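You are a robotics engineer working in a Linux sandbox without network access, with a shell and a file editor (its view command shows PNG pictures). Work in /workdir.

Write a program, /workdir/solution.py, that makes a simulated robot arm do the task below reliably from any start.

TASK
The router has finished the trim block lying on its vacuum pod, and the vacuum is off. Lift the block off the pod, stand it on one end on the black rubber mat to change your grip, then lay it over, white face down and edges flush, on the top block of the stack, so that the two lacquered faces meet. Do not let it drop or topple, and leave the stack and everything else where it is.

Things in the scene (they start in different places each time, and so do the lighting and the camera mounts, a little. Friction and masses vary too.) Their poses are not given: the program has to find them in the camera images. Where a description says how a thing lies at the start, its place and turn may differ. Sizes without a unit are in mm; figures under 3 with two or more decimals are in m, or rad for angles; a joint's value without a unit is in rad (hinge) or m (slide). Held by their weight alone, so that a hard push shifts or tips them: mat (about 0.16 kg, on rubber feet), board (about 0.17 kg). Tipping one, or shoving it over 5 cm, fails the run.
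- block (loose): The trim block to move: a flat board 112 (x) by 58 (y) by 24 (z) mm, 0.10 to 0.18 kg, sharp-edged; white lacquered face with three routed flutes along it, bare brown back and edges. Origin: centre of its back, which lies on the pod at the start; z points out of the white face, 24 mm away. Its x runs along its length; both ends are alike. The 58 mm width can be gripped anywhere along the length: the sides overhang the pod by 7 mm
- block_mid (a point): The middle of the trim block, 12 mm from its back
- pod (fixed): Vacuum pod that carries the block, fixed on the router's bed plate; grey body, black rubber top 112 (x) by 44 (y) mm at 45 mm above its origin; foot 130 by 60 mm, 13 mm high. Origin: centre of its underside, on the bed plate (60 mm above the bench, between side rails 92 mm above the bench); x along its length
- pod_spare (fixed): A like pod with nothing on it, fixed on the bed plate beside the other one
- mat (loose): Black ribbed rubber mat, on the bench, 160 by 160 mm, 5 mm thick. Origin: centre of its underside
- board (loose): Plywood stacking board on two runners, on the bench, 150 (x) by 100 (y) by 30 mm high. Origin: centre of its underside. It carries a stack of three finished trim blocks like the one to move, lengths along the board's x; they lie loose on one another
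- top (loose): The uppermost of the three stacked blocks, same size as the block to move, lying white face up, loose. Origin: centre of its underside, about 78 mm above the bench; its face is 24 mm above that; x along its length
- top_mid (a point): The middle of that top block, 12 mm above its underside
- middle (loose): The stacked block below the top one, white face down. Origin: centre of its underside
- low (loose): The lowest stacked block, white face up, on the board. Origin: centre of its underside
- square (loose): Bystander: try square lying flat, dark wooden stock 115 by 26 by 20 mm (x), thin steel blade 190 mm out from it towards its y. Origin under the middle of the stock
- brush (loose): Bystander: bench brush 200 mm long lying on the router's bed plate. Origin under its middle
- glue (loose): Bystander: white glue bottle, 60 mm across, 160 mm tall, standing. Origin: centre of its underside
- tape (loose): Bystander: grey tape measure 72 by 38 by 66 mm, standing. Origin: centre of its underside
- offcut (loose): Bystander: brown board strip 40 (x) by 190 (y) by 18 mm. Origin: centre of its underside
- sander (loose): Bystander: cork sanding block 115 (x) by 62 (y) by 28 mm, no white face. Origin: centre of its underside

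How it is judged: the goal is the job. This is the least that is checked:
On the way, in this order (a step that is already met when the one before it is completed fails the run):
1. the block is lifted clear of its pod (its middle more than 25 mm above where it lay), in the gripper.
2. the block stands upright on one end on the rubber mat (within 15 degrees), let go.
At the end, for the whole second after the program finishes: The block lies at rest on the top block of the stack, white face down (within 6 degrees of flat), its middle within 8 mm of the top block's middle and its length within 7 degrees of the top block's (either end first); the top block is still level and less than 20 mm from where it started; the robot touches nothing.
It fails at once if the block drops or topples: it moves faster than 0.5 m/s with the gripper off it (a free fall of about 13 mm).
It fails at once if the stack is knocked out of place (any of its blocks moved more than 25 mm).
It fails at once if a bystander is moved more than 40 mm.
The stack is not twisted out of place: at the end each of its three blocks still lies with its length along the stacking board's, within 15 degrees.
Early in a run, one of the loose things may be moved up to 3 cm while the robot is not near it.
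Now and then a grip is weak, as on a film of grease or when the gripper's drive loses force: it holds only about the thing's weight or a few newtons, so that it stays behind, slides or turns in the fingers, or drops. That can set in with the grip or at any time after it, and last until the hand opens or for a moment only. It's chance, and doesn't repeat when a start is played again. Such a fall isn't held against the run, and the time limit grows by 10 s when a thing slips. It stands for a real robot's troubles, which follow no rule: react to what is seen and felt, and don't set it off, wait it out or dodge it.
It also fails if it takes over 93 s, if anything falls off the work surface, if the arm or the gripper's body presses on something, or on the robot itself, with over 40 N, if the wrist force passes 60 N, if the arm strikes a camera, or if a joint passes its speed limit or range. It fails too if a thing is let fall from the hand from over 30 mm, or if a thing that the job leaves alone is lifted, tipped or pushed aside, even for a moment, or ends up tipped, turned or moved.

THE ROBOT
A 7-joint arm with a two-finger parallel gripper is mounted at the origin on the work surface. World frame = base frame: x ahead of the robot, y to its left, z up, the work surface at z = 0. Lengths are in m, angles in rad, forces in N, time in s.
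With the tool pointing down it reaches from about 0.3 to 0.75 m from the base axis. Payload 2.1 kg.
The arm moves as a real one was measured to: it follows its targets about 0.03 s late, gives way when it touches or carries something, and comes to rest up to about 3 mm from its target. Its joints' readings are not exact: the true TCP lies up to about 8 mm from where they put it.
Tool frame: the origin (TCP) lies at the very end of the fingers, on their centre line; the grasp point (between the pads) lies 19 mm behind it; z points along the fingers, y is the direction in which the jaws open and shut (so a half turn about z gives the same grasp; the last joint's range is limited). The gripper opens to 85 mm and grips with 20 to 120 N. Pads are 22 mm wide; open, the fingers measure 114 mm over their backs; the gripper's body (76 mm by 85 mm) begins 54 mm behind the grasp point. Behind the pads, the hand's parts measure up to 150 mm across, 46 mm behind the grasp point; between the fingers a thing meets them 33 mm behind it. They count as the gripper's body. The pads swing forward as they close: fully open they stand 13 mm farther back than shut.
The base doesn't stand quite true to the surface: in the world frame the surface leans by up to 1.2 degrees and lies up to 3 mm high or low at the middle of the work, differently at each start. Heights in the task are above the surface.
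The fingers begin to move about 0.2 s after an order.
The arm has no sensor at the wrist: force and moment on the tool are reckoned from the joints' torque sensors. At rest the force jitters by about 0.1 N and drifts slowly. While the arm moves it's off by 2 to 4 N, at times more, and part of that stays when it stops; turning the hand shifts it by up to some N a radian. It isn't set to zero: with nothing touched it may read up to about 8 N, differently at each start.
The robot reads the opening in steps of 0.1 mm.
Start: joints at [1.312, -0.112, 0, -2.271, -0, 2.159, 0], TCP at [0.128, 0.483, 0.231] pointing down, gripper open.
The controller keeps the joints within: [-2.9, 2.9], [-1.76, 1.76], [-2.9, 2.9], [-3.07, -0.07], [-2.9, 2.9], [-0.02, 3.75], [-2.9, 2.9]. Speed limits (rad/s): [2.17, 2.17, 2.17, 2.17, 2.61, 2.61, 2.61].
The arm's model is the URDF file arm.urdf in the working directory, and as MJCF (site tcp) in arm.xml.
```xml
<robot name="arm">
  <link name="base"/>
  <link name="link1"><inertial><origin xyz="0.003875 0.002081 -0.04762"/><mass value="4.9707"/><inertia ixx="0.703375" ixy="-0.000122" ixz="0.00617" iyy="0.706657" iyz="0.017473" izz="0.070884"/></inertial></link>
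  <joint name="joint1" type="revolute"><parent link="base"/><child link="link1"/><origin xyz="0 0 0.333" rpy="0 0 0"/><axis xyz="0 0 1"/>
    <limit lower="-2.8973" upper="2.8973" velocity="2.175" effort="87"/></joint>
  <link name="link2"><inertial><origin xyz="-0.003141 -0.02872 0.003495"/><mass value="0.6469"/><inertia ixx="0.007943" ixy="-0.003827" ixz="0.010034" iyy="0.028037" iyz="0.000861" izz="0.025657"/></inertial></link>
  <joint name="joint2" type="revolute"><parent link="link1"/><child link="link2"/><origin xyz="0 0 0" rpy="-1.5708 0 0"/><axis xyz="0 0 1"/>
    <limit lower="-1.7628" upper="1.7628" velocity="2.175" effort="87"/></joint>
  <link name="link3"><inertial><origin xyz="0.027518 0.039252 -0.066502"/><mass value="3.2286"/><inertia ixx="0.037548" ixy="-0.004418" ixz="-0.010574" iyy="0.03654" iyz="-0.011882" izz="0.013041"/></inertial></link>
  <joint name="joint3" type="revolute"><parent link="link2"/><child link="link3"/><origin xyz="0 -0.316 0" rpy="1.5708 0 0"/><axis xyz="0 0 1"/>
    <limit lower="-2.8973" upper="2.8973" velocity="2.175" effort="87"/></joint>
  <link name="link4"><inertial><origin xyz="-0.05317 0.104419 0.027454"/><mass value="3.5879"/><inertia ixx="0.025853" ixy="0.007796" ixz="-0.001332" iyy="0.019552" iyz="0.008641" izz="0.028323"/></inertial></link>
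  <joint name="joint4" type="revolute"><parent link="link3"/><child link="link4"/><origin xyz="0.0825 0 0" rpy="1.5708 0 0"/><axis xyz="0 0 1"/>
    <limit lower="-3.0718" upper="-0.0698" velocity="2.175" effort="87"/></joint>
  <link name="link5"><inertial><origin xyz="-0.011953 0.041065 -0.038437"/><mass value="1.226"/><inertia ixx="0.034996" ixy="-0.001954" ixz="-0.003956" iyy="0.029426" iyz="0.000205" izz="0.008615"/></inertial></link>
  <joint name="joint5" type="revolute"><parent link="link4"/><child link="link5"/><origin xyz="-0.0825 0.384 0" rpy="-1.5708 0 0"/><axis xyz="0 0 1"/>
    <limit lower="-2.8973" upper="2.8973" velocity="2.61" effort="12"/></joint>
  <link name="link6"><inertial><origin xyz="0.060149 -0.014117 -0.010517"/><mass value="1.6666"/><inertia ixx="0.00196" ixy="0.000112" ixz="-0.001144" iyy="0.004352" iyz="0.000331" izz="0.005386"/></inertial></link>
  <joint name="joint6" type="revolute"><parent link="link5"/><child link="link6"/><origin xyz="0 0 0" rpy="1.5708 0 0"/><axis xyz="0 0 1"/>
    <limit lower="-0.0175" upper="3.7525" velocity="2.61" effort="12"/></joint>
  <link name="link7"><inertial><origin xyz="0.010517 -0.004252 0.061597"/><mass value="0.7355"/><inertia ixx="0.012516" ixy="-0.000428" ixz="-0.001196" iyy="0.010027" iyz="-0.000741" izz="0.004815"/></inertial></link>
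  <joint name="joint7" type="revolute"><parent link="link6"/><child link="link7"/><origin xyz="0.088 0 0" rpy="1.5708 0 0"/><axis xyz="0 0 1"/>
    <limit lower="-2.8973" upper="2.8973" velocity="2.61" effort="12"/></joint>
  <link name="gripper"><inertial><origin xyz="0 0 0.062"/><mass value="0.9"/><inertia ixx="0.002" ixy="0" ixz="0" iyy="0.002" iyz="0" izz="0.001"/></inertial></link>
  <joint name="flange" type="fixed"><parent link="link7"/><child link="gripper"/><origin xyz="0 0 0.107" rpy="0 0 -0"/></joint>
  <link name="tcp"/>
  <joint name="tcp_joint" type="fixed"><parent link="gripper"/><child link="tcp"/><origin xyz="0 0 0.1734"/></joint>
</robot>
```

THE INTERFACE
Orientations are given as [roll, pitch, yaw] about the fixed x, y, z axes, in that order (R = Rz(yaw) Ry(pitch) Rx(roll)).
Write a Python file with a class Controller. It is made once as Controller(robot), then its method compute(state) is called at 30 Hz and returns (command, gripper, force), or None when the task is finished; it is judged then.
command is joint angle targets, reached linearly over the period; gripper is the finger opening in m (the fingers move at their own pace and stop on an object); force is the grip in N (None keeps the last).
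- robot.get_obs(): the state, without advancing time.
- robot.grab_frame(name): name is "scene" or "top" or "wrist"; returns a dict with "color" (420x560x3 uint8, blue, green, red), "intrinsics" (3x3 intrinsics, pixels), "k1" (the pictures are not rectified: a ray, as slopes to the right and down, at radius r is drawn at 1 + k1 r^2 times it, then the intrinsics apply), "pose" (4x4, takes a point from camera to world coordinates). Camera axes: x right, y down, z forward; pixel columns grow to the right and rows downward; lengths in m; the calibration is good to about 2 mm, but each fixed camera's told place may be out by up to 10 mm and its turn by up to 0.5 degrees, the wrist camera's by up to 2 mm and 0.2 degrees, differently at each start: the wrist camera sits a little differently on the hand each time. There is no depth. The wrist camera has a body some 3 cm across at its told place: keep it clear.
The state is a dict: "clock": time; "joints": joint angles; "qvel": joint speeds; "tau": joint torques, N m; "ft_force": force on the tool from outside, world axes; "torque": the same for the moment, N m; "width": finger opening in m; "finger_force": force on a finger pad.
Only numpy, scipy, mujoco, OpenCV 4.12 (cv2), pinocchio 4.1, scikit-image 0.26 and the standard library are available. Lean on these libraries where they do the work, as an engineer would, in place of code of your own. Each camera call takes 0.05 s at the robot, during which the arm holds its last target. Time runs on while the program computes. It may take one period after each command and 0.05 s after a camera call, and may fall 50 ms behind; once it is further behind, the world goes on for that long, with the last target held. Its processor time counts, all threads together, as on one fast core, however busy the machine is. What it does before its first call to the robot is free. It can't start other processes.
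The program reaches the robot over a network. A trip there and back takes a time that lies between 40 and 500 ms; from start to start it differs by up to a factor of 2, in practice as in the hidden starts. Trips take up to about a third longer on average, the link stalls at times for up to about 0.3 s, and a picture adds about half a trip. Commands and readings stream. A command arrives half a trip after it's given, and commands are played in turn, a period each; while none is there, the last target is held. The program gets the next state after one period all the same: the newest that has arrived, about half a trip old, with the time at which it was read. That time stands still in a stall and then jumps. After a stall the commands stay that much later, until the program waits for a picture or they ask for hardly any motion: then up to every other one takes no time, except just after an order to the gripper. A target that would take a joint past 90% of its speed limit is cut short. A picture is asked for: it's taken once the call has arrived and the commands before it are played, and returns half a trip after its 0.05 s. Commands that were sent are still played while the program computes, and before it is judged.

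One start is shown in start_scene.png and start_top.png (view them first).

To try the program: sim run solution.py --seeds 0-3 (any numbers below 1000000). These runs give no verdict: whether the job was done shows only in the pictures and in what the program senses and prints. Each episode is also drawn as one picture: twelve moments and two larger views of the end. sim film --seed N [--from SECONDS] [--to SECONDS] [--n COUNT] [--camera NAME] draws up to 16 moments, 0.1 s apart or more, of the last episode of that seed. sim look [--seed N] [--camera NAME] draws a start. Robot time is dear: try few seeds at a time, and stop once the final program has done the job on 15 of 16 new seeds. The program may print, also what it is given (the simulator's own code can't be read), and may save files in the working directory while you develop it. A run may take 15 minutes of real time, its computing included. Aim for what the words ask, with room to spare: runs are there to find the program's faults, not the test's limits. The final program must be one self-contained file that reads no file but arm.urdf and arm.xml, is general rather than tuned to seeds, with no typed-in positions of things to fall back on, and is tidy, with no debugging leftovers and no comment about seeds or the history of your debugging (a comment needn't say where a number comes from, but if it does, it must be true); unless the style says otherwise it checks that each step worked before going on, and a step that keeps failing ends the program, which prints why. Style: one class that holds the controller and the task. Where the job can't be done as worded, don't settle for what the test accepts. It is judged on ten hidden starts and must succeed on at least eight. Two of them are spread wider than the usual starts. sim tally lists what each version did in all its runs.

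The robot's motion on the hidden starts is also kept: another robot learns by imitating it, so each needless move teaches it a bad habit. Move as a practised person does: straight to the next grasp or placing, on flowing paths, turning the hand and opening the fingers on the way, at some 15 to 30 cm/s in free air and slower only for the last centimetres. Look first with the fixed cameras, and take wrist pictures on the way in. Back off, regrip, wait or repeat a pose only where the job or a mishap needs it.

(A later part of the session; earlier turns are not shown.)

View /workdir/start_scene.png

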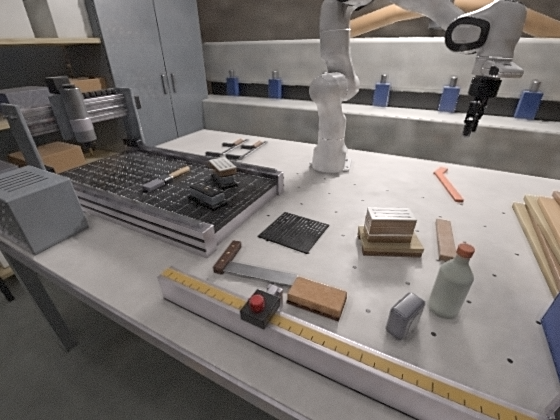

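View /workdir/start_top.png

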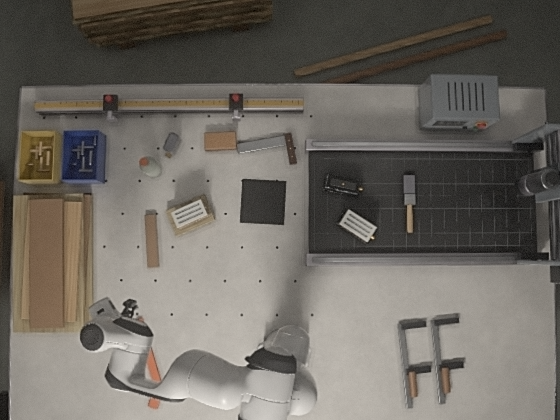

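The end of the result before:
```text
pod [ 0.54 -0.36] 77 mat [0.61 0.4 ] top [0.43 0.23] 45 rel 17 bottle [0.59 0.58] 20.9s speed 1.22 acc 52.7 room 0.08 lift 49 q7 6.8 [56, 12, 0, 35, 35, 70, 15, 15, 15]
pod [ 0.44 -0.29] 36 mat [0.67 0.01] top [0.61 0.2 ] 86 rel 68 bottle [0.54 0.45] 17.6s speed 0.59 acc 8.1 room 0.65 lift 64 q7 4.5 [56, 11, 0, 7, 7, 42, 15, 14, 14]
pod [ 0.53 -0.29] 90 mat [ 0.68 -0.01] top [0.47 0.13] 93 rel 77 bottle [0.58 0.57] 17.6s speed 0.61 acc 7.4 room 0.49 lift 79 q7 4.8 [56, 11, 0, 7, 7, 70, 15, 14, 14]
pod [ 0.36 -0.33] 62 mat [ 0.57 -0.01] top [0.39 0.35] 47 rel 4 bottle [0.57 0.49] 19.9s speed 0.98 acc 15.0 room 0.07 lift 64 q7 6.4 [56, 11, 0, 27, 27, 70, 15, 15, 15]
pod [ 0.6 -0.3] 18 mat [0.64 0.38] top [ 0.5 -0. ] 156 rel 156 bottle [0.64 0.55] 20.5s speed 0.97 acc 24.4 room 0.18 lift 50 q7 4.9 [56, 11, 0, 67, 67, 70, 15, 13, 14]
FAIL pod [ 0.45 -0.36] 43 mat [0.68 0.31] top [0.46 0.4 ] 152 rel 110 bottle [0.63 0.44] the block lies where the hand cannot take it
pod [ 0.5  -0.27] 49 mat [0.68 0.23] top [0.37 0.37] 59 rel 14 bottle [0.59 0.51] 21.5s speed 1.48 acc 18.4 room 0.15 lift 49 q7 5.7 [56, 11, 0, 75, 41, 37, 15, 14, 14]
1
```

```bash
cd /workdir; PYTHONPATH=dev python - <<'E'
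from ed import *
between("        times = np.max([lengths / speed","        clock = np.r_[0",'''        fastest = (np.abs(np.diff(path, axis=0)) / SPEED_LIMITS).max(axis=1)
        times = np.max([lengths / speed, angles / TURN_SPEED, fastest / JOINT_SHARE], axis=0)
        times = np.maximum(times, gaussian_filter1d(times, 4))
        times = np.maximum(gaussian_filter1d(times, 1.5), fastest / 0.7)
''')
between("            path = []\n            for point, part","            wanted =",'''            path, correction = [], 0
            for point, part in zip(points, turned / turned[-1]):
                between = self.target + part * (final - self.target)
                waypoint = pose(point, self.forward(between)[:3, :3])
                path.append(self.solve(waypoint, between + 0.7 * correction)[0])
                correction = path[-1] - between
''')
rep('''        spot = spots[np.argmax(np.minimum(room, 0.18) - 0.3 * np.linalg.norm(shifts[:, :2], axis=1))]
''','''        stretch = np.maximum(0, np.abs(np.linalg.norm(spots[:, :2], axis=1) - 0.52) - 0.12)
        spot = spots[np.argmax(np.minimum(room, 0.18) - stretch - 0.3 * np.linalg.norm(shifts[:, :2], axis=1))]
''')
save()
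E
python dev/wide.py; cat solution.py | sed -n '1,60p;330,700p'
```

```bash
cd /workdir; sed -n '700,1100p' solution.py; awk 'length>110' solution.py | wc -l; wc -l solution.py
```

```text
pod [ 0.54 -0.36] 77 mat [0.61 0.4 ] top [0.43 0.23] 45 rel 17 bottle [0.59 0.58] 20.6s speed 0.77 acc 15.5 room 0.08 lift 49 q7 4.2 [56, 12, 0, 75, 29, 19, 15, 15, 15]
pod [ 0.6 -0.3] 18 mat [0.64 0.38] top [ 0.5 -0. ] 156 rel 156 bottle [0.64 0.55] 20.6s speed 0.70 acc 15.3 room 0.18 lift 50 q7 5.3 [56, 11, 0, 67, 67, 70, 15, 13, 14]
pod [ 0.5  -0.27] 49 mat [0.68 0.23] top [0.37 0.37] 59 rel 14 bottle [0.59 0.51] 20.8s speed 0.84 acc 14.9 room 0.15 lift 49 q7 6.5 [56, 11, 0, 75, 63, 60, 15, 14, 14]
0
"""Take the trim block off its pod, turn it over by way of the mat and lay it on the stack.

The hand grips the block across its width, leaning towards one end. A quarter turn about the jaw
axis stands the block on the mat; the open hand swings back over it, grips it from behind, and a
second quarter turn lays it face down. The overhead camera finds things roughly. Before each
grasp and each placing, one wrist picture measures them by fitting their edges.

Poses are 4x4 matrices. A block's frame is at its middle: x along it, z out of the white face.
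"""
import itertools
from types import SimpleNamespace

import cv2
import mujoco
import numpy as np
from scipy.interpolate import CubicSpline
from scipy.ndimage import gaussian_filter1d
from scipy.spatial.transform import Rotation
from scipy.stats import qmc

PERIOD = 1 / 30
X, Y, UP = np.eye(3)

# The things: half sizes, and heights of their upper surfaces above the bench.
BLOCK = np.array([0.056, 0.029, 0.012])
MAT = np.array([0.080, 0.080, 0.0025])
CORNERS = np.array(list(itertools.product((-1, 1), repeat=3))) * BLOCK
BOARD = np.array([0.075, 0.050])
LACQUER = 0.002  # thickness of the white layer
CREASE_INSET = 0.0008  # the line between two brown faces shows a little inside the corner
FLUTE_PITCH, FLUTE_RADIUS, FLUTE_REACH = 0.016, 0.0035, 0.042
BOARD_TOP, BED_TOP, TAPE_TOP, RAIL_TOP = 0.030, 0.060, 0.066, 0.092
STACK_TOP, POD_TOP, BOTTLE_TOP = 0.102, 0.105, 0.160
RAIL_WIDTH = 0.045
BOTTLE_TIERS = ((0.130, 0.032), (BOTTLE_TOP, 0.020))  # height and radius

# The plan view of the bench within the arm's reach: cell size, first cell, columns and rows.
CELL, PLAN_ORIGIN, PLAN_SIZE = 0.003, np.array([0.18, -0.80]), (230, 500)
PLAN_POINTS = (np.dstack(np.meshgrid(*map(np.arange, PLAN_SIZE))) * CELL + PLAN_ORIGIN).astype(np.float32)
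WITHIN_REACH = np.linalg.norm(PLAN_POINTS, axis=2) < 0.95

# The arm.
SPEED_LIMITS = np.array([2.17, 2.17, 2.17, 2.17, 2.61, 2.61, 2.61])
EASY_POSTURE = np.array([0, 0, 0, -2.0, 0, 2.2, 0])
POSTURE_PULL = np.array([0.05, 0.15, 0.5, 0.15, 0.25, 0.25, 0.05])
TRAVEL_SPEED, TURN_SPEED, JOINT_SHARE = 0.27, 1.4, 0.6
SWAY_TICKS = 12  # the arm's sway lasts about this many periods; ramps as long do not excite it
OPEN, GRIP_FORCE = 0.085, 80.0
# Balls (x, y, z, radius) in the tool frame that cover the open hand and the wrist.
HAND_BALLS = np.array(
    [(0, side * y, z, r) for side in (-1, 1)
     for y, z, r in ((0.048, -0.020, 0.012), (0.050, -0.045, 0.017), (0.052, -0.072, 0.023))]
    + [(0, 0, -0.110, 0.050), (0, 0, -0.160, 0.050), (0, 0, -0.220, 0.055), (0, 0, -0.280, 0.065)])
CAMERA_RADIUS = 0.020

# Grasps, best first: the hand's lean from the normal of the side it comes from (degrees), and the
# TCP's distance from the block's middle towards the hand's end and its depth under that side.
GRASPS_FOR_MAT = ((50, 0.004, 0.014), (40, 0.016, 0.015), (20, 0.020, 0.016))
GRASPS_FOR_STACK = ((40, -0.002, 0.015), (40, 0.014, 0.015), (20, 0.0, 0.016))
# How far short of a grasp the wrist picture is taken: as a rule, after the swing over the
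    random = np.random.default_rng(0)
    useful = (outline(view, model, poses_at(steps[:32]))[2] > 0).mean(axis=0) > 0.2
    useful = model[useful & ~hidden(eye, apply(guess, model.point), screens)]
    if len(useful) < 10:
        return guess, 0.0
    starts = []
    for reach in np.geomspace(0.003 * coarseness, 0.0013, 3 if coarseness == 1 else 6):
        points = useful[::2] if len(steps) > 1000 else useful
        pixels, normal, seen = outline(view, points, poses_at(steps))
        score = agreement(view, points, pixels, normal, max(1.5, reach * scale))
        best = steps[np.argsort(oddness(steps) - (score * seen).sum(axis=1) / (seen.sum(axis=1) + 8))[:20]]
        starts.append(best[0])
        jitter = random.normal(size=(300, 6)) * np.minimum(grain, ranges) * reach / 0.005
        steps = np.r_[best, np.clip(np.tile(best, (15, 1)) + jitter, -ranges, ranges)]
    step, quality = max(map(refine, [np.zeros(6), *starts[-3:]]), key=lambda fit: fit[1] - oddness(fit[0]))
    return poses_at(step[None])[0], quality


def coat_share(view, block):
    """The share of a block's visible faces that has the right colour, brown or white."""
    eye = apply(np.linalg.inv(block), view.frame["pose"][:3, 3])
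    grid = np.array(list(itertools.product((-0.7, -0.3, 0.3, 0.7), repeat=2)))
    right, total = 0.0, 1e-9
    for axis in range(3):
        side = np.sign(eye[axis])
        facing = max(0, abs(eye[axis]) - BLOCK[axis]) / BLOCK[axis]
        points = apply(block, np.insert(grid, axis, side, axis=1) * BLOCK)
        pixels = project(view.frame, apply(np.linalg.inv(view.frame["pose"]), points))
        light, warmth = (sample(view.tones, pixels[None])[0] - np.median(view.tones[::8, ::8], axis=(0, 1))).T
        right += facing * np.mean((warmth < 0.12) & (light > -0.3) if axis == 2 and side > 0 else warmth > 0.1)
        total += facing
    return right / total


def locate_widening(view, model, searches, pivot=None, screens=(), least=FAIR_FIT):
    """The best pose from searches (guess, ranges), or None if all fit poorly.

    The second search is skipped only after a sure fit, and later ones after a good fit.
    """
    best, best_quality = None, least
    for count, (guess, ranges) in enumerate(searches):
        seen, quality = locate(view, model, guess, ranges, pivot, screens)
        if quality > best_quality + 0.03:
            best, best_quality = seen, quality
        in_range = np.abs(seen - guess)[:3, 3].max() < ranges[:3].max()
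        if in_range and best_quality > (GOOD_FIT if count else SURE_FIT):
            break
    return best


class Controller:
    """The task is a generator that yields once per period; compute() steps it."""

    def __init__(self, robot):
        cv2.setNumThreads(1)
        self.model = mujoco.MjModel.from_xml_path("arm.xml")
        self.data = mujoco.MjData(self.model)
        self.block_edges = edge_model(BLOCK, 0.007, lacquered=True)
        self.mat_edges = edge_model(MAT, 0.008, lacquered=False)
        self.face_template = template_of(BLOCK, lambda x, y: np.hypot(
            np.maximum(x - FLUTE_REACH, 0), np.minimum(y, np.abs(y - FLUTE_PITCH))) > FLUTE_RADIUS)
        self.mat_template = template_of(MAT + 0.015, lambda x, y: np.maximum(x, y) > MAT[0])
        self.robot = robot
        self.state = self.target = self.home = None
        self.opening = OPEN
        self.camera_mount = None     # the wrist camera in the tool frame
        self.first_picture = None    # overhead, before anything was moved
        self.bias = np.zeros(3)      # from where the overhead camera puts things to where they are
        self.pod = self.mat = self.top = self.bottle = None
        self.bed = self.fixtures = self.obstacles = None
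        self.held = None             # the block in the tool frame
        self.held_width = None
        self.wary = False            # whether the block has slipped since it was last seen
        self.stood = False           # whether the block has stood free on the mat
        self.steps = self.task()

    def compute(self, state):
        self.state = state
        try:
            next(self.steps)
        except StopIteration:
            return None
        except RuntimeError as reason:
            print(f"Giving up: {reason}")
            return None
        return self.target.copy(), self.opening, GRIP_FORCE

    # ---- The task ----

    def task(self):
        self.home = self.target = np.array(self.state["joints"])
        block = self.survey()
        for attempt in range(MAX_TRIES):
            if block is None:
                block = yield from self.search()
            grasp, to_stack = self.choose_grasp(block)
            expected, block = block, (yield from self.approach(block, grasp, rough=attempt == 0))
            if block is None:
                print("The block is not where it was expected.")
                continue
            if attempt == 0:
                self.correct_overview((block - expected)[:3, 3])
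            if np.linalg.norm(rotation_between(expected, block)) > np.radians(35):
                continue
            self.stood |= self.stands_on_mat(block)
            if not (yield from self.grip(block, grasp, look_round=attempt == 0)):
                print("The grip did not take.")
                continue
            block = yield from (self.lay_on_stack(block) if to_stack else self.stand_on_mat(block))
            if block is not None and self.lies_on_stack(block):
                print("The block lies face down on the stack.")
                return
        raise RuntimeError(f"the block is not on the stack after {MAX_TRIES} tries")

    def approach(self, block, grasp, rough):
        """Bring the open hand to just short of a grasp; return the block as seen from there."""
        goal, tool = block @ grasp, self.tool()
        gap = np.linalg.norm((goal - tool)[:3, 3])
        if self.wary:
            yield from self.travel(self.reach(backed_off(goal, WARY_STANDOFF)), lift=0.05, avoid=block)
        elif gap < 0.04 and goal[:3, 1] @ tool[:3, 1] > 0.95:
            ready = backed_off(goal, SWING_STANDOFF)
            bow = 0.012 * np.linalg.norm(rotation_between(tool, goal)) * UP
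            if not (yield from self.slide(ready, bow, final=self.reach(ready), stop=self.bump_watch())):
                return None
        else:
            if gap < STANDOFF:
                yield from self.slide(moved(backed_off(tool, STANDOFF), 0.02 * UP))
            yield from self.travel(self.reach(backed_off(goal, STANDOFF)), avoid=block)
        self.wary = False
        near = spread((32, 32, 8), (2, 2, 4)) if rough else spread((15, 15, 8), (2, 2, 5))
        wide = spread((50, 50, 12), (10, 10, 25))
        turned_over = block @ pose(rotation=turn("x", np.pi))
        return locate_widening(self.look(), self.block_edges,
                               [(block, near), (turned_over, near), (block, wide)], least=0.52)

    def grip(self, block, grasp, look_round):
        """Move in and close; return whether the block is firmly held. If not, the hand is open."""
        goal = block @ grasp
        bumped = self.bump_watch()
        for _ in self.slide(goal, arrive=-goal[:3, 2], settle_speed=0.06, stop=bumped):
            if np.linalg.norm((self.tool() - goal)[:3, 3]) < 0.003:
                self.opening = 0.0
            yield
        if look_round:
            self.resurvey()
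        self.held_width = 2 * np.abs(grasp[:3, 1]) @ BLOCK
        firm = self.opening == 0 and (yield from self.wait(
            lambda: self.state["finger_force"] > WEAK_FORCE, 2.0))
        if not firm or abs(self.state["width"] - self.held_width) > 0.005:
            yield from self.release()
            return False
        # The pads centre the block and square it up between them.
        held = np.linalg.inv(self.forward(self.state["joints"])) @ block
        square = Rotation.align_vectors(Y, held[:3, :3] @ grasp[:3, 1])[0].as_matrix()
        self.held = pose(held[:3, 3] * (1, 0, 1), square @ held[:3, :3])
        return True

    def stand_on_mat(self, source):
        """Carry the block to the mat and leave it standing; return its pose if that is known."""
        _, goal = self.choose_stand(self.held, self.target)
        if not (yield from self.carry(goal, apex=0 if self.stood else self.pod[2, 3] + 0.06)):
            return self.after_loss(source)
        for tries_left in (2, 1, 0):
            view = self.look()
            block = self.measure_held(view)
            if block is None:
                return self.after_loss(goal)
            self.mat = self.measure_support(view, self.mat_edges, self.mat, block)
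            spot = np.clip(apply(np.linalg.inv(self.mat), goal[:3, 3])[:2], -MAT_LEEWAY, MAT_LEEWAY)
            goal = pose(apply(self.mat, np.r_[spot, MAT[2] + BLOCK[0]]), goal[:3, :3])
            if not tries_left or (yield from self.in_line(block, goal)):
                return (yield from self.put_down(goal))

    def lay_on_stack(self, source):
        """Carry the block to the stack and lay it there; return its pose if that is known."""
        _, goal = self.choose_lay(self.held, self.target)
        if not (yield from self.carry(goal)):
            return self.after_loss(source)
        flush, gripped = np.linalg.inv(self.top) @ goal, self.held
        for tries_left in (2, 1, 0):
            view = self.look()
            block = self.measure_held(view)
            if block is None:
                block = self.after_loss(goal)
                break
            if np.linalg.norm(rotation_between(gripped, self.held)) > np.radians(8) and not self.can_lay(goal):
                print("The block has turned in the hand; it goes back to the mat for a new grip.")
                return (yield from self.stand_on_mat(None))
            self.top = self.measure_support(view, self.block_edges, self.top, block)
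            goal = self.top @ flush
            if not tries_left or (yield from self.in_line(block, goal)):
                block = yield from self.put_down(goal)
                break
        if block is None:
            return None
        yield from self.slide(moved(backed_off(self.tool(), 0.04), 0.02 * UP))
        return locate_widening(self.look(), self.block_edges, [(block, spread((8, 8, 3), (2, 2, 5))),
                                                               (block, spread((30, 30, 3), (2, 2, 25)))])

    def carry(self, goal, apex=0.0):
        """Lift the held block and take it over its goal; return whether it is still in the hand."""
        if goal is None:
            raise RuntimeError("there is no way to put the block down with this grip")
        joints = self.reach(moved(goal, HOVER * UP) @ np.linalg.inv(self.held))
        return (yield from self.travel(joints, lift=0.06, apex=apex, stop=self.hand_is_empty))

    def in_line(self, block, goal):
        """Whether the block can go straight down to its goal. If not, line it up above that."""
        if (np.linalg.norm(rotation_between(block, goal)) < np.radians(12)
                and np.linalg.norm((goal - block)[:2, 3]) < 0.045):
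            return True
        yield from self.slide(moved(goal, HOVER * UP) @ np.linalg.inv(self.held))
        return False

    def put_down(self, goal):
        """Lower the block until it rests squarely on its support and let go; return its pose."""
        free_force = yield from self.descend(goal @ np.linalg.inv(self.held))
        for tries_left in (2, 1, 0):
            block = self.measure_held(self.look())
            if block is None:
                return self.after_loss(goal)
            tilt = np.linalg.norm(rotation_between(block, goal)[:2])
            if not tries_left or (tilt < np.radians(4) and block[2, 3] < goal[2, 3] + 0.006):
                break
            # It has shifted in the fingers: roll it down about its lowest edge.
            edge = CORNERS[np.argsort(apply(block, CORNERS)[:, 2])[:2]].mean(axis=0)
            goal = moved(goal, (apply(block, edge) - apply(goal, edge)) * (1, 1, 0))
            yield from self.slide(moved(goal, -PRESS * UP) @ np.linalg.inv(self.held), settle_speed=0.02)

        if not (yield from self.feel_for_support(free_force)):
            lower = self.measure_held(self.look())
            if lower is not None and lower[2, 3] < block[2, 3] - 0.006:
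                raise RuntimeError("the block meets nothing where its support was seen")
        yield from self.release()
        return block

    def feel_for_support(self, free_force):
        """Creep on down until the support pushes back; return whether it does."""
        for tick in range(60):
            if self.state["ft_force"][2] > free_force + TOUCH_FORCE:
                return True
            if self.state["finger_force"] < WEAK_FORCE:
                break
            if 3 < tick < 45:
                self.target = self.solve(moved(self.tool(), -0.0002 * UP), self.target)[0]
            yield
        return False

    def descend(self, goal):
        """Go down to just past a tool pose, trimming out the arm's drift to the side.

        Returns the vertical force that was read before anything was touched.
        """
        sag = (self.forward(self.state["joints"]) - self.tool())[:3, 3]
        trim, forces, bumped = np.zeros(3), [self.state["ft_force"][2]], self.bump_watch()
        for _ in self.slide(moved(goal, -sag - PRESS * UP), arrive=UP, settle_speed=0.018,
                            stop=lambda: self.hand_is_empty() or bumped()):
            error = (self.forward(self.state["joints"]) - goal)[:3, 3]
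            tool = self.tool()
            if 0.003 < error[2] < 0.022:
                forces.append(self.state["ft_force"][2])
                if tool[2, 3] > goal[2, 3] + 0.001:
                    trim -= 0.06 * np.clip(error, -0.003, 0.003) * (1, 1, 0)
            self.target = self.solve(moved(tool, trim), self.target)[0]
            yield
        return np.percentile(forces, 70)

    def release(self):
        self.opening, self.held = OPEN, None
        if not (yield from self.wait(lambda: self.state["width"] > self.held_width + 0.01, 3.0)):
            raise RuntimeError("the hand does not open")

    def after_loss(self, resting):
        """Open the empty hand. Return the given resting pose if the block was lost close to it."""
        print("The block has slipped out of the hand.")
        lost_at = self.forward(self.state["joints"])[:3, 3]
        self.opening, self.held = OPEN, None
        self.wary = resting is not None and np.linalg.norm(lost_at - resting[:3, 3]) < 0.13
        return resting if self.wary else None

    def search(self):
        """Find the lost block: from overhead with the arm out of the way, then from the wrist."""
        self.wary = False
        yield from self.travel(self.home, lift=0.1)
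        for spot in self.changed_spots(self.robot.grab_frame("top"))[:3]:
            yield from self.travel(self.choose_lookout(spot), lift=0.05)
            block = self.recognise(self.look(), spot)
            if block is not None:
                return block
        raise RuntimeError("the block is lost")

    def hand_is_empty(self):
        return self.state["width"] < self.held_width - 0.008

    def stands_on_mat(self, block):
        offset = apply(np.linalg.inv(self.mat), block[:3, 3])
        return abs(block[2, 0]) > 0.98 and np.abs(offset[:2]).max() < MAT[0] - 0.012

    def lies_on_stack(self, block):
        relative = np.linalg.inv(self.top) @ block
        return (self.stood and relative[2, 2] < -np.cos(np.radians(4))
                and abs(relative[1, 0]) < np.sin(np.radians(4))
                and np.linalg.norm(relative[:3, 3] - 2 * BLOCK[2] * UP) < 0.005)

    # ---- Seeing ----

    def survey(self):
        """Find everything from overhead and return the block's pose."""
        self.camera_mount = np.linalg.inv(self.tool()) @ self.robot.grab_frame("wrist")["pose"]
        frame = self.first_picture = self.robot.grab_frame("top")
        bench = plan_view(frame, 0)
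        grey = grey_of(bench)
        dark = dark_areas(grey).astype(np.float32)
        self.mat, score = self.find_mat(frame, cv2.blur(dark, (35, 35)) - cv2.blur(dark, (91, 91)) > 0.3)
        if score < 0.6:
            raise RuntimeError("the mat is not to be seen")
        bed, rails = self.find_bed(frame)
        self.bed = bed
        open_bench = WITHIN_REACH & ~(bed | rails)
        block, block_score = self.find_face(frame, bed, POD_TOP + 2 * BLOCK[2])
        self.top, top_score = self.find_face(frame, open_bench, STACK_TOP)
        if min(block_score, top_score) < 0.5:
            raise RuntimeError("the block on its pod or the stack is not to be seen")
        self.bottle, _ = self.find_bottle(frame, open_bench)

        # Whatever else stands out from the bench or the bed plate is taken to be an obstacle.
        blue, _, red = cv2.split(cv2.blur(bench, (3, 3)))
        warmth = (red - blue) / grey.clip(30)
        wooden = warmth > np.median(warmth) + 0.15
        darker = grey < 0.8 * cv2.medianBlur(grey.astype(np.uint8), 61)
        loose = morph(wooden | darker, cv2.MORPH_OPEN, 6) & open_bench
        loose &= ~footprint(self.mat, MAT + 0.015) & ~footprint(self.top, BOARD + 0.02)
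        plate = cv2.medianBlur(grey_of(plan_view(frame, POD_TOP)).astype(np.uint8), 3)
        on_plate = np.abs(plate / cv2.medianBlur(plate, 61).clip(1) - 1) > 0.17
        on_plate = morph(on_plate & morph(bed, cv2.MORPH_ERODE, 15), cv2.MORPH_OPEN, 3)
        on_plate = morph(on_plate, cv2.MORPH_CLOSE, 15)
        self.fixtures = [(BOARD_TOP, loose), (BED_TOP, bed), (RAIL_TOP, rails), (POD_TOP, on_plate),
                         (TAPE_TOP, morph(loose & ~wooden, cv2.MORPH_OPEN, 8))]
        self.pod = moved(block, -BLOCK[2] * UP)
        self.map_obstacles()
        return block

    def correct_overview(self, error):
        """Shift all that was found from overhead by the error that the wrist camera has shown."""
        self.bias = np.clip(error, -0.025, 0.025) * (1, 1, 0)
        self.pod, self.mat, self.top, self.bottle = (
            moved(thing, self.bias) for thing in (self.pod, self.mat, self.top, self.bottle))

    def resurvey(self):
        """Follow up on things that were moved since the survey, as far as the arm lets them show."""
        frame = self.robot.grab_frame("top")
        around = [footprint(moved(thing, -self.bias), np.full(2, 0.04))
                  for thing in (self.mat, self.top, self.bottle)]
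        mat, score = self.find_mat(frame, around[0])
        if score > 0.85:
            self.mat = moved(mat, self.bias)
        top, score = self.find_face(frame, around[1], STACK_TOP)
        if score > 0.65:
            self.top = moved(top, self.bias)
        bottle, score = self.find_bottle(frame, around[2])
        if score > 0.07:
            self.bottle = moved(bottle, self.bias)
        self.map_obstacles()

    def find_mat(self, frame, allowed):
        grey = grey_of(plan_view(frame, 2 * MAT[2]))
        return self.find_pattern(grey, self.mat_template, allowed, 90, MAT[2])

    def find_face(self, frame, allowed, height):
        """The block whose white face shows at this height."""
```

```text
        """The block whose white face shows at this height."""
        grey = grey_of(plan_view(frame, height))
        grooves = cv2.morphologyEx(np.log(grey + 20), cv2.MORPH_BLACKHAT, np.ones((5, 5)))
        grooves = cv2.blur(grooves * ~dark_areas(grey), (13, 13))
        return self.find_pattern(grey, self.face_template, allowed & (grooves > 0.04), 180,
                                 height - BLOCK[2])

    @staticmethod
    def find_pattern(grey, template, allowed, period, height):
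        place, score = best_match(grey, template, allowed, np.radians(range(0, period, 10)), height)
        if place is None:
            return place, score
        yaws = heading(place[:3, 0]) + np.radians(np.arange(-6, 7, 1.5))
        return best_match(grey, template, footprint(place, np.full(2, 0.009)), yaws, height)

    def find_bed(self, frame):
        """Masks of the router's bed plate, the largest dark area, and of the rails along it."""
        dark = dark_areas(grey_of(plan_view(frame, BED_TOP))) & ~footprint(self.mat, MAT + 0.01)
        contours, _ = cv2.findContours(morph(dark, cv2.MORPH_OPEN, 11).astype(np.uint8),
                                       cv2.RETR_EXTERNAL, cv2.CHAIN_APPROX_SIMPLE)
        if not contours:
            raise RuntimeError("the router's bed is not to be seen")
        centre, size, angle = cv2.minAreaRect(max(contours, key=cv2.contourArea))
        place = pose(np.r_[np.array(centre) * CELL + PLAN_ORIGIN, 0], turn("z", np.radians(angle)))
        half = np.array(size) * CELL / 2
        across = np.eye(2)[half.argmin()]
        rails = footprint(place, half + 0.01 + RAIL_WIDTH * across)
        return footprint(place, half + 0.005), rails & ~footprint(place, half + 0.02 * (1 - across))

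    @staticmethod
    def find_bottle(frame, allowed):
        """The glue bottle, by its cap: a small orange spot in light surroundings."""
        plan = plan_view(frame, BOTTLE_TOP - 0.005)
        _, green, red = cv2.split(plan)
        redness = (red - green) / (red + green + 20)
        spot = cv2.blur(redness, (5, 5)) - 2 * cv2.blur(np.abs(redness - np.median(redness)), (21, 21))
        spot *= allowed & (cv2.blur(green, (15, 15)) > 0.6 * np.percentile(green, 70))
        _, score, _, cell = cv2.minMaxLoc(spot)
        return pose(np.r_[np.array(cell) * CELL + PLAN_ORIGIN, 0]), score

    def changed_spots(self, frame):
        """Where something like the block has turned up since the survey, likeliest first.

        Each spot is a level pose at the height of what is underneath, with x along the patch.
        """
        before, after = (cv2.GaussianBlur(plan_view(each, BED_TOP), (0, 0), 0.8) + 15
                         for each in (self.first_picture, frame))
        change = np.log(after / before)
        change -= np.median(change, axis=(0, 1))
        warmer, lighter = change[..., 2] - change[..., 0], change.mean(axis=2)
        warmth = np.log(after[..., 2] / after[..., 0])
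        brown = (warmer > 0.12) & (warmth > np.median(warmth) + 0.15)
        patches = morph(morph(brown & WITHIN_REACH, cv2.MORPH_CLOSE, 5), cv2.MORPH_OPEN, 5)
        found = []
        for contour in cv2.findContours(patches.astype(np.uint8), cv2.RETR_EXTERNAL, cv2.CHAIN_APPROX_NONE)[0]:
            centre, size, angle = cv2.minAreaRect(contour)
            yaw = np.radians(angle + 90 * (size[1] > size[0]))
            spot = pose(np.r_[np.array(centre) * CELL + PLAN_ORIGIN, BED_TOP], turn("z", yaw))
            found.append((min(1, cv2.contourArea(contour) * CELL ** 2 / 0.005), spot))
        face, score = self.find_face(frame, cv2.blur(np.abs(lighter), (15, 15)) > 0.07, BED_TOP)
        if score > 0.5 and np.linalg.norm((face - self.top)[:2, 3] + self.bias[:2]) > 0.045:
            found.append((2, moved(face, BLOCK[2] * UP)))
        found.append((0.01, moved(self.pod, -self.bias)))
        spots = []
        for _, spot in sorted(found, key=lambda option: -option[0]):
            ray = spot[:3, 3] - frame["pose"][:3, 3]
            for height in self.support_heights(spot[:3, 3] + self.bias)[:1]:
                position = frame["pose"][:3, 3] + ray * (height + 0.025 - frame["pose"][2, 3]) / ray[2]
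                spots.append(pose(position + self.bias - 0.025 * UP, spot[:3, :3]))
        return spots

    def support_heights(self, position):
        """Heights of the surfaces that the block might rest on there, likeliest first."""
        column, row = np.clip(cell_of(position - self.bias), 0, np.array(PLAN_SIZE) - 1).astype(int)
        floor = BED_TOP if self.bed[row, column] else MAT[2]
        raised = [height for place, height in ((self.top, STACK_TOP), (self.pod, POD_TOP))
                  if np.all(np.abs(apply(np.linalg.inv(place), position)[:2]) < BLOCK[:2] + 0.005)]
        near = {height for height, distance in self.obstacles
                if distance[row, column] < 0.03 and floor < height <= STACK_TOP + 0.005}
        return [*raised, floor, *sorted(near - set(raised))]

    def recognise(self, view, spot):
        """The block near a spot, on whichever side it has come to rest, or else leaning."""
        flat = [turn("x", angle) for angle in (0, np.pi)]
        on_edge = [turn("x", angle) for angle in (np.pi / 2, -np.pi / 2)]
        on_end = [turn("yz", (np.pi / 2, angle)) for angle in np.arange(4) * np.pi / 2]
        heights = self.support_heights(spot[:3, 3])
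        level, leaning = spread((28, 28, 10), (3, 3, 18)), spread((25, 25, 35), (45, 22, 20))
        guesses = [(height, side, level) for sides in (flat, on_edge) for height in heights for side in sides]
        guesses += [(heights[0], side, level) for side in on_end]
        guesses += [(np.mean(heights[:2]) + 0.015, turn("y", pitch) @ side, leaning)
                    for side in flat + on_edge for pitch in (0, -0.7, 0.7)]
        best, best_quality = None, 0.55
        for height, side, ranges in guesses:
            pivot = pose((*spot[:2, 3], height + np.abs(side[2]) @ BLOCK), spot[:3, :3])
            block, quality = locate(view, self.block_edges, pivot @ pose(rotation=side), ranges, pivot)
            if quality < 0.35 or coat_share(view, block) < 0.6:
                continue
            block, quality = locate(view, self.block_edges, block, spread((6, 6, 12), (12, 12, 6)))
            if quality > best_quality and np.linalg.norm((block - self.top)[:3, 3]) > 0.018:
                best, best_quality = block, quality
            if best_quality > SURE_FIT:
                break
        return best

    def look(self):
        """Take a wrist picture and prepare it for edge fitting."""
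        frame = self.robot.grab_frame("wrist")
        self.state = self.robot.get_obs()
        blue, green, red = cv2.split(cv2.GaussianBlur(frame["color"].astype(np.float32), (0, 0), 0.7))
        grey = (blue + green + red) / 3
        tool = frame["pose"] @ np.linalg.inv(self.camera_mount)
        jaw = self.state["width"] / 2
        parts = [((0, 0, -0.131), (0.038, 0.045, 0.031))]
        for side in (-1, 1):
            parts += [((0, side * (jaw + 0.0085), -0.030), (0.011, 0.007, 0.024)),
                      ((0, side * (jaw + 0.016), -0.072), (0.020, 0.022, 0.024))]
        return SimpleNamespace(frame=frame, tool=tool, colours=cv2.merge([grey, red - blue]),
                               tones=cv2.merge([np.log(grey + 15), (red - blue) / (grey + 25)]),
                               screens=[(tool @ pose(centre), np.array(half)) for centre, half in parts])

    def measure_held(self, view):
        """Update how the block sits in the hand; return its pose, or None if it is not there."""
        if self.hand_is_empty():
            return None
        widths = (spread((5, 3, 5), (1, 5, 1)), spread((15, 3, 15), (2, 25, 2)), spread((30, 3, 30), (2, 80, 2)))
        block = locate_widening(view, self.block_edges, [(view.tool @ self.held, each) for each in widths],
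                                pivot=view.tool @ pose((0, 0, -0.013)))
        if block is None:
            raise RuntimeError("the hand holds something, but the block is not to be made out in it")
        self.held = np.linalg.inv(view.tool) @ block
        return block

    @staticmethod
    def measure_support(view, model, guess, block):
        """The pose of the mat or of the top block, seen past the held block."""
        widths = (spread((32, 32, 10), (1.5, 1.5, 4)), spread((60, 60, 12), (1.5, 1.5, 12)))
        seen = locate_widening(view, model, [(guess, each) for each in widths], screens=[(block, BLOCK + 0.002)])
        if seen is None:
            raise RuntimeError("the place to put the block is not to be made out")
        return seen

    # ---- Planning ----

    def map_obstacles(self):
        """For each height, the distance in plan to the nearest thing that stands so high."""
        top, bottle = (moved(thing, -self.bias) for thing in (self.top, self.bottle))
        layers = [*self.fixtures, (BOARD_TOP, footprint(top, BOARD)),
                  (STACK_TOP, footprint(top, BLOCK + 0.003))]
        from_bottle = np.linalg.norm(PLAN_POINTS - bottle[:2, 3], axis=2)
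        layers += [(height, from_bottle < radius) for height, radius in BOTTLE_TIERS]
        self.obstacles = [(height, CELL * cv2.distanceTransform((~mask).astype(np.uint8), cv2.DIST_L2, 3))
                          for height, mask in layers]

    def clearance(self, joints, held=None, avoid=None):
        """The least gap between the surroundings and the hand, camera, wrist and held block."""
        tool = self.forward(joints)
        balls = np.r_[HAND_BALLS, [(*self.camera_mount[:3, 3], CAMERA_RADIUS)]]
        if held is not None:
            corners = np.r_[CORNERS, CORNERS[:4] * (0, 1, 1)]
            balls = np.r_[balls, np.c_[apply(held, corners), np.zeros(len(corners))]]
        centres = np.r_[apply(tool, balls[:, :3]), self.data.xpos[6:7]]
        radii = np.r_[balls[:, 3], 0.065]
        column, row = np.clip(cell_of(centres - self.bias), 0, np.array(PLAN_SIZE) - 1).astype(int).T
        gaps = [centres[:, 2] + 0.01, np.hypot(centres[:, 0], centres[:, 1]) - 0.11]
        gaps += [np.hypot(distance[row, column], np.maximum(centres[:, 2] - height, 0))
                 for height, distance in self.obstacles]
        if avoid is not None:
            outside = np.abs(apply(np.linalg.inv(avoid), centres)) - BLOCK
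            gaps.append(np.linalg.norm(np.maximum(outside, 0), axis=1))
        return (np.array(gaps) - radii).min()

    def effort(self, start, goal):
        """Joints for a tool pose, and a cost in seconds for travel, awkwardness and tight room."""
        joints, reached = self.solve(goal)
        low, high = self.model.jnt_range.T
        room = np.minimum(joints - low, high - joints)
        gap = self.clearance(joints)
        if not reached or room.min() < 0.08:
            return np.inf, joints
        awkward = (np.sum(np.maximum(0, 0.35 - room) ** 2) * 15 + 4 * max(0, joints[3] + 1.1)
                   + 3 * max(0, joints[5] - 2.6))
        tight = 2 * max(0, 1 - gap / 0.04) ** 2 + 2000 * max(0, 0.005 - gap)
        times = np.abs(joints - start) / (JOINT_SHARE * SPEED_LIMITS)
        return np.linalg.norm(times) + awkward + tight, joints

    @staticmethod
    def grasps(block, to_stack):
        """Tool poses in the block's frame from above, with level jaws, each with its rank.

        For the stack the hand comes from the block's back with the camera towards its end; for
        the mat it may come from any side, with the camera over that side.
        """
        sides, kinds = ([-UP], GRASPS_FOR_STACK) if to_stack else ([UP, -UP, Y, -Y], GRASPS_FOR_MAT)
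        for (rank, (lean, offset, depth)), side, end in itertools.product(enumerate(kinds), sides, (X, -X)):
            cos, sin = np.cos(np.radians(lean)), np.sin(np.radians(lean))
            back = cos * side + sin * end
            camera = (cos * end - sin * side) * (1 if to_stack else -1)
            axes = np.c_[-camera, np.cross(back, camera), -back]
            if block[2, :3] @ back > 0.5 and abs(block[2, :3] @ axes[:, 1]) < 0.72:
                yield rank, pose(offset * end + (np.abs(side) @ BLOCK - depth) * side, axes)

    def choose_grasp(self, block):
        """The cheapest grasp, counting the placing that follows, and whether it is for the stack."""
        for to_stack in (True, False) if self.stood or self.stands_on_mat(block) else (False,):
            best = (np.inf, None)
            for rank, grasp in self.grasps(block, to_stack):
                if rank > 0 and best[0] < 10:
                    break
                standoff = WARY_STANDOFF if self.wary else STANDOFF
                cost, joints = self.effort(self.target, backed_off(block @ grasp, standoff))
                more, joints = self.effort(joints, block @ grasp)
                cost += more
                if cost + rank < best[0]:
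                    choose = self.choose_lay if to_stack else self.choose_stand
                    cost += rank + choose(np.linalg.inv(grasp), joints)[0]
                    best = min(best, (cost, grasp), key=lambda option: option[0])
            if best[1] is not None:
                return best[1], to_stack
        raise RuntimeError("the block lies where the hand cannot take it")

    def choose_lay(self, held, start):
        """Cost and pose of the block on the stack, whichever end first is easier."""
        options = [self.top @ pose(2 * BLOCK[2] * UP, turn("xz", (np.pi, yaw))) for yaw in (0, np.pi)]
        return min(((self.effort(start, block @ np.linalg.inv(held))[0], block) for block in options),
                   key=lambda option: option[0])

    def can_lay(self, goal):
        """Whether the block, as it now sits in the hand, can be laid at the goal."""
        tool = goal @ np.linalg.inv(self.held)
        fingertips = apply(tool, np.array([(-0.011, 0, -0.005), (0.011, 0, -0.005)]))
        return (tool[2, 2] < -np.cos(np.radians(62)) and self.effort(self.target, tool)[0] < 12
                and fingertips[:, 2].min() > goal[2, 3] - BLOCK[2])

    def choose_lookout(self, spot):
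        """Joints that have the wrist camera look down at a spot."""
        options = []
        for yaw in np.radians(range(0, 360, 30)):
            camera = backed_off(pose(spot[:3, 3], turn("xz", (np.radians(155), yaw))), 0.32)
            options.append(self.effort(self.target, camera @ np.linalg.inv(self.camera_mount)))
        cost, joints = min(options, key=lambda option: option[0])
        if cost == np.inf:
            raise RuntimeError("the block has fallen out of reach")
        return joints

    def choose_stand(self, held, start):
        """Cost and pose of the block on the mat, placed and turned to suit this grasp and the next."""
        grasp = np.linalg.inv(held)
        upright = turn("y", np.sign(grasp[0, 2]) * np.pi / 2)
        shifts = np.array(list(itertools.product((0, -0.025, 0.025), (0, -0.025, 0.025), [MAT[2] + BLOCK[0]])))
        spots = apply(self.mat, shifts)
        column, row = cell_of(spots - self.bias).astype(int).T
        room = np.min([distance[row, column] for height, distance in self.obstacles if height > RAIL_TOP], axis=0)
        stretch = np.maximum(0, np.abs(np.linalg.norm(spots[:, :2], axis=1) - 0.52) - 0.12)
        spot = spots[np.argmax(np.minimum(room, 0.18) - stretch - 0.3 * np.linalg.norm(shifts[:, :2], axis=1))]
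        best = (np.inf, None)
        for yaw in np.radians(range(0, 360, 15)):
            block = pose(spot, turn("z", yaw) @ upright)
            cost, joints = self.effort(start, block @ grasp)
            if cost < best[0]:
                _, regrasp = next(self.grasps(block, to_stack=True))
                more, joints = self.effort(joints, block @ regrasp)
                cost += more
            if cost < best[0]:
                cost += self.choose_lay(np.linalg.inv(regrasp), joints)[0]
                best = min(best, (cost, block), key=lambda option: option[0])
        return best

    # ---- Kinematics ----

    def forward(self, joints):
        self.data.qpos[:] = joints
        mujoco.mj_kinematics(self.model, self.data)
        return pose(self.data.site_xpos[0], self.data.site_xmat[0].reshape(3, 3))

    def tool(self):
        """The tool pose last commanded."""
        return self.forward(self.target)

    def solve(self, goal, near=None):
        """Inverse kinematics, near the given joints or else in an easy posture: (joints, reached)."""
        if near is None:
            joints, pull = EASY_POSTURE.copy(), POSTURE_PULL
            joints[0] = heading(goal[:3, 3])
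            joints[6] = (joints[0] - heading(goal[:3, 1]) + np.pi / 2) % (2 * np.pi) - np.pi
        else:
            joints, pull = near.copy(), 0
        jacobian = np.zeros((6, 7))
        for count in range(25):
            tool = self.forward(joints)
            error = np.concatenate([goal[:3, 3] - tool[:3, 3], rotation_between(tool, goal)])
            if error @ error < 1e-9:
                return joints, True
            mujoco.mj_comPos(self.model, self.data)
            mujoco.mj_jacSite(self.model, self.data, jacobian[:3], jacobian[3:], 0)
            drift = pull * (EASY_POSTURE - joints) * (count < 8)
            step = drift + jacobian.T @ np.linalg.solve(jacobian @ jacobian.T + 1e-4 * np.eye(6),
                                                        error - jacobian @ drift)
            joints += step * min(1, 0.5 / np.abs(step).max())
        return joints, False

    def reach(self, goal):
        joints, reached = self.solve(goal)
        if not reached:
            raise RuntimeError("a pose that the job needs is out of reach")
        return joints

    # ---- Moving ----

    def travel(self, final, lift=0.0, apex=0.0, avoid=None, stop=None):
        """Arc through free air to the given joints, turning on the way and as low as is safe.

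        With a lift the arc starts straight up; it passes no lower than the apex at its highest.
        """
        start, end = self.tool()[:3, 3], self.forward(final)[:3, 3]
        share = np.linspace(0, 1, 41)[:, None]
        chord = start + ease(share) * (end - start)
        radius = np.hypot(chord[:, 0], chord[:, 1])
        outward = chord[radius.argmin()] * (1, 1, 0) / radius.min()
        bulge = max(0, min(0.4, radius[0], radius[-1]) - radius.min()) * outward
        chord += 4 * ease(share) * (1 - ease(share)) * bulge
        first, last = (self.clearance(joints, self.held, avoid) for joints in (self.target, final))
        for rise in np.arange(0, 0.25, 0.02):
            points = chord + 3 * share * (1 - share) * (rise + lift * (1 - 0.6 * share)) * UP
            if points[:, 2].max() < apex:
                continue
            length = np.r_[0, np.cumsum(np.linalg.norm(np.diff(points, axis=0), axis=1))]
            delay = min(lift / 3, 0.2 * length[-1])
            progress = (length - delay) / (length[-1] - delay + 1e-9)
            turned = np.cumsum(ease(5 * progress) * ease(5 - 5 * progress) * np.gradient(length) + 1e-12)
            path, correction = [], 0
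            for point, part in zip(points, turned / turned[-1]):
                between = self.target + part * (final - self.target)
                waypoint = pose(point, self.forward(between)[:3, :3])
                path.append(self.solve(waypoint, between + 0.7 * correction)[0])
                correction = path[-1] - between
            wanted = np.minimum(0.03, np.minimum(first + 0.15 * length, last + 0.15 * length[::-1]))
            if all(self.clearance(joints, self.held, avoid) > gap - 0.006
                   for joints, gap in zip(path[2::2], wanted[2::2])):
                break
        return (yield from self.follow(path, stop=stop))

    def slide(self, goal, bow=0, arrive=None, final=None, settle_speed=None, stop=None):
        """A short move that turns about a fixed axis.

        It may bow out to one side, or line up early so as to arrive from a given direction.
        """
        start = self.tool()
        rotation, offset = rotation_between(start, goal), (start - goal)[:3, 3]
        axial = 0 if arrive is None else (offset @ arrive) * arrive
        path = [self.target]
        for along in np.linspace(0, 1, 41)[1:]:
            share = along if arrive is None else 1 - max(0, 1 - along / 0.65) ** 2
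            point = (goal[:3, 3] + (1 - along) * axial + (1 - share) * (offset - axial)
                     + 4 * along * (1 - along) * bow)
            turned = cv2.Rodrigues(share * rotation)[0] @ start[:3, :3]
            near = path[-1] if final is None else self.target + share * (final - self.target)
            path.append(self.solve(pose(point, turned), near)[0])
        return (yield from self.follow(path, settle_speed, stop))

    def follow(self, path, settle_speed=None, stop=None):
        """Play a joint path smoothly. If stop() comes true, brake along it and return False."""
        path = np.array(path)
        low, high = self.model.jnt_range.T
        if np.any(path < low + 0.02) or np.any(path > high - 0.02):
            raise RuntimeError("the way ahead would take a joint to its limit")
        tools = [self.forward(joints) for joints in path]
        lengths = np.linalg.norm(np.diff([tool[:3, 3] for tool in tools], axis=0), axis=1)
        angles = np.linalg.norm([rotation_between(*pair) for pair in zip(tools, tools[1:])], axis=1)
        speed = TRAVEL_SPEED
        if settle_speed is not None:
            left = np.cumsum(lengths[::-1])[::-1]
            speed = np.minimum(speed, settle_speed + 6 * np.maximum(left - 0.008, 0))
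        fastest = (np.abs(np.diff(path, axis=0)) / SPEED_LIMITS).max(axis=1)
        times = np.max([lengths / speed, angles / TURN_SPEED, fastest / JOINT_SHARE], axis=0)
        times = np.maximum(times, gaussian_filter1d(times, 4))
        times = np.maximum(gaussian_filter1d(times, 1.5), fastest / 0.7)
        clock = np.r_[0, np.cumsum(times + 1e-5)]
        curve = CubicSpline(clock, path)
        ramp = np.convolve(np.ones(SWAY_TICKS), np.ones(8 if clock[-1] > 1 else 3))
        ticks = np.convolve(np.ones(int(np.ceil(clock[-1] / PERIOD))), ramp)
        now, pace, braking = 0.0, 1.0, False
        for tick in ticks * clock[-1] / ticks.sum():
            braking = braking or (stop is not None and stop())
            pace -= braking / SWAY_TICKS
            if pace <= 0:
                break
            now += pace * tick
            self.target = curve(now)
            yield
        return not braking

    def bump_watch(self):
        """A test for whether the hand has run into something since now."""
        free = np.array(self.state["ft_force"])
        return lambda: np.linalg.norm(self.state["ft_force"] - free) > BUMP_FORCE

    def wait(self, condition, seconds):
        """Hold still until the condition is met; return False if the time runs out first."""
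        for _ in range(round(seconds / PERIOD)):
            if condition():
9
1103 solution.py
```

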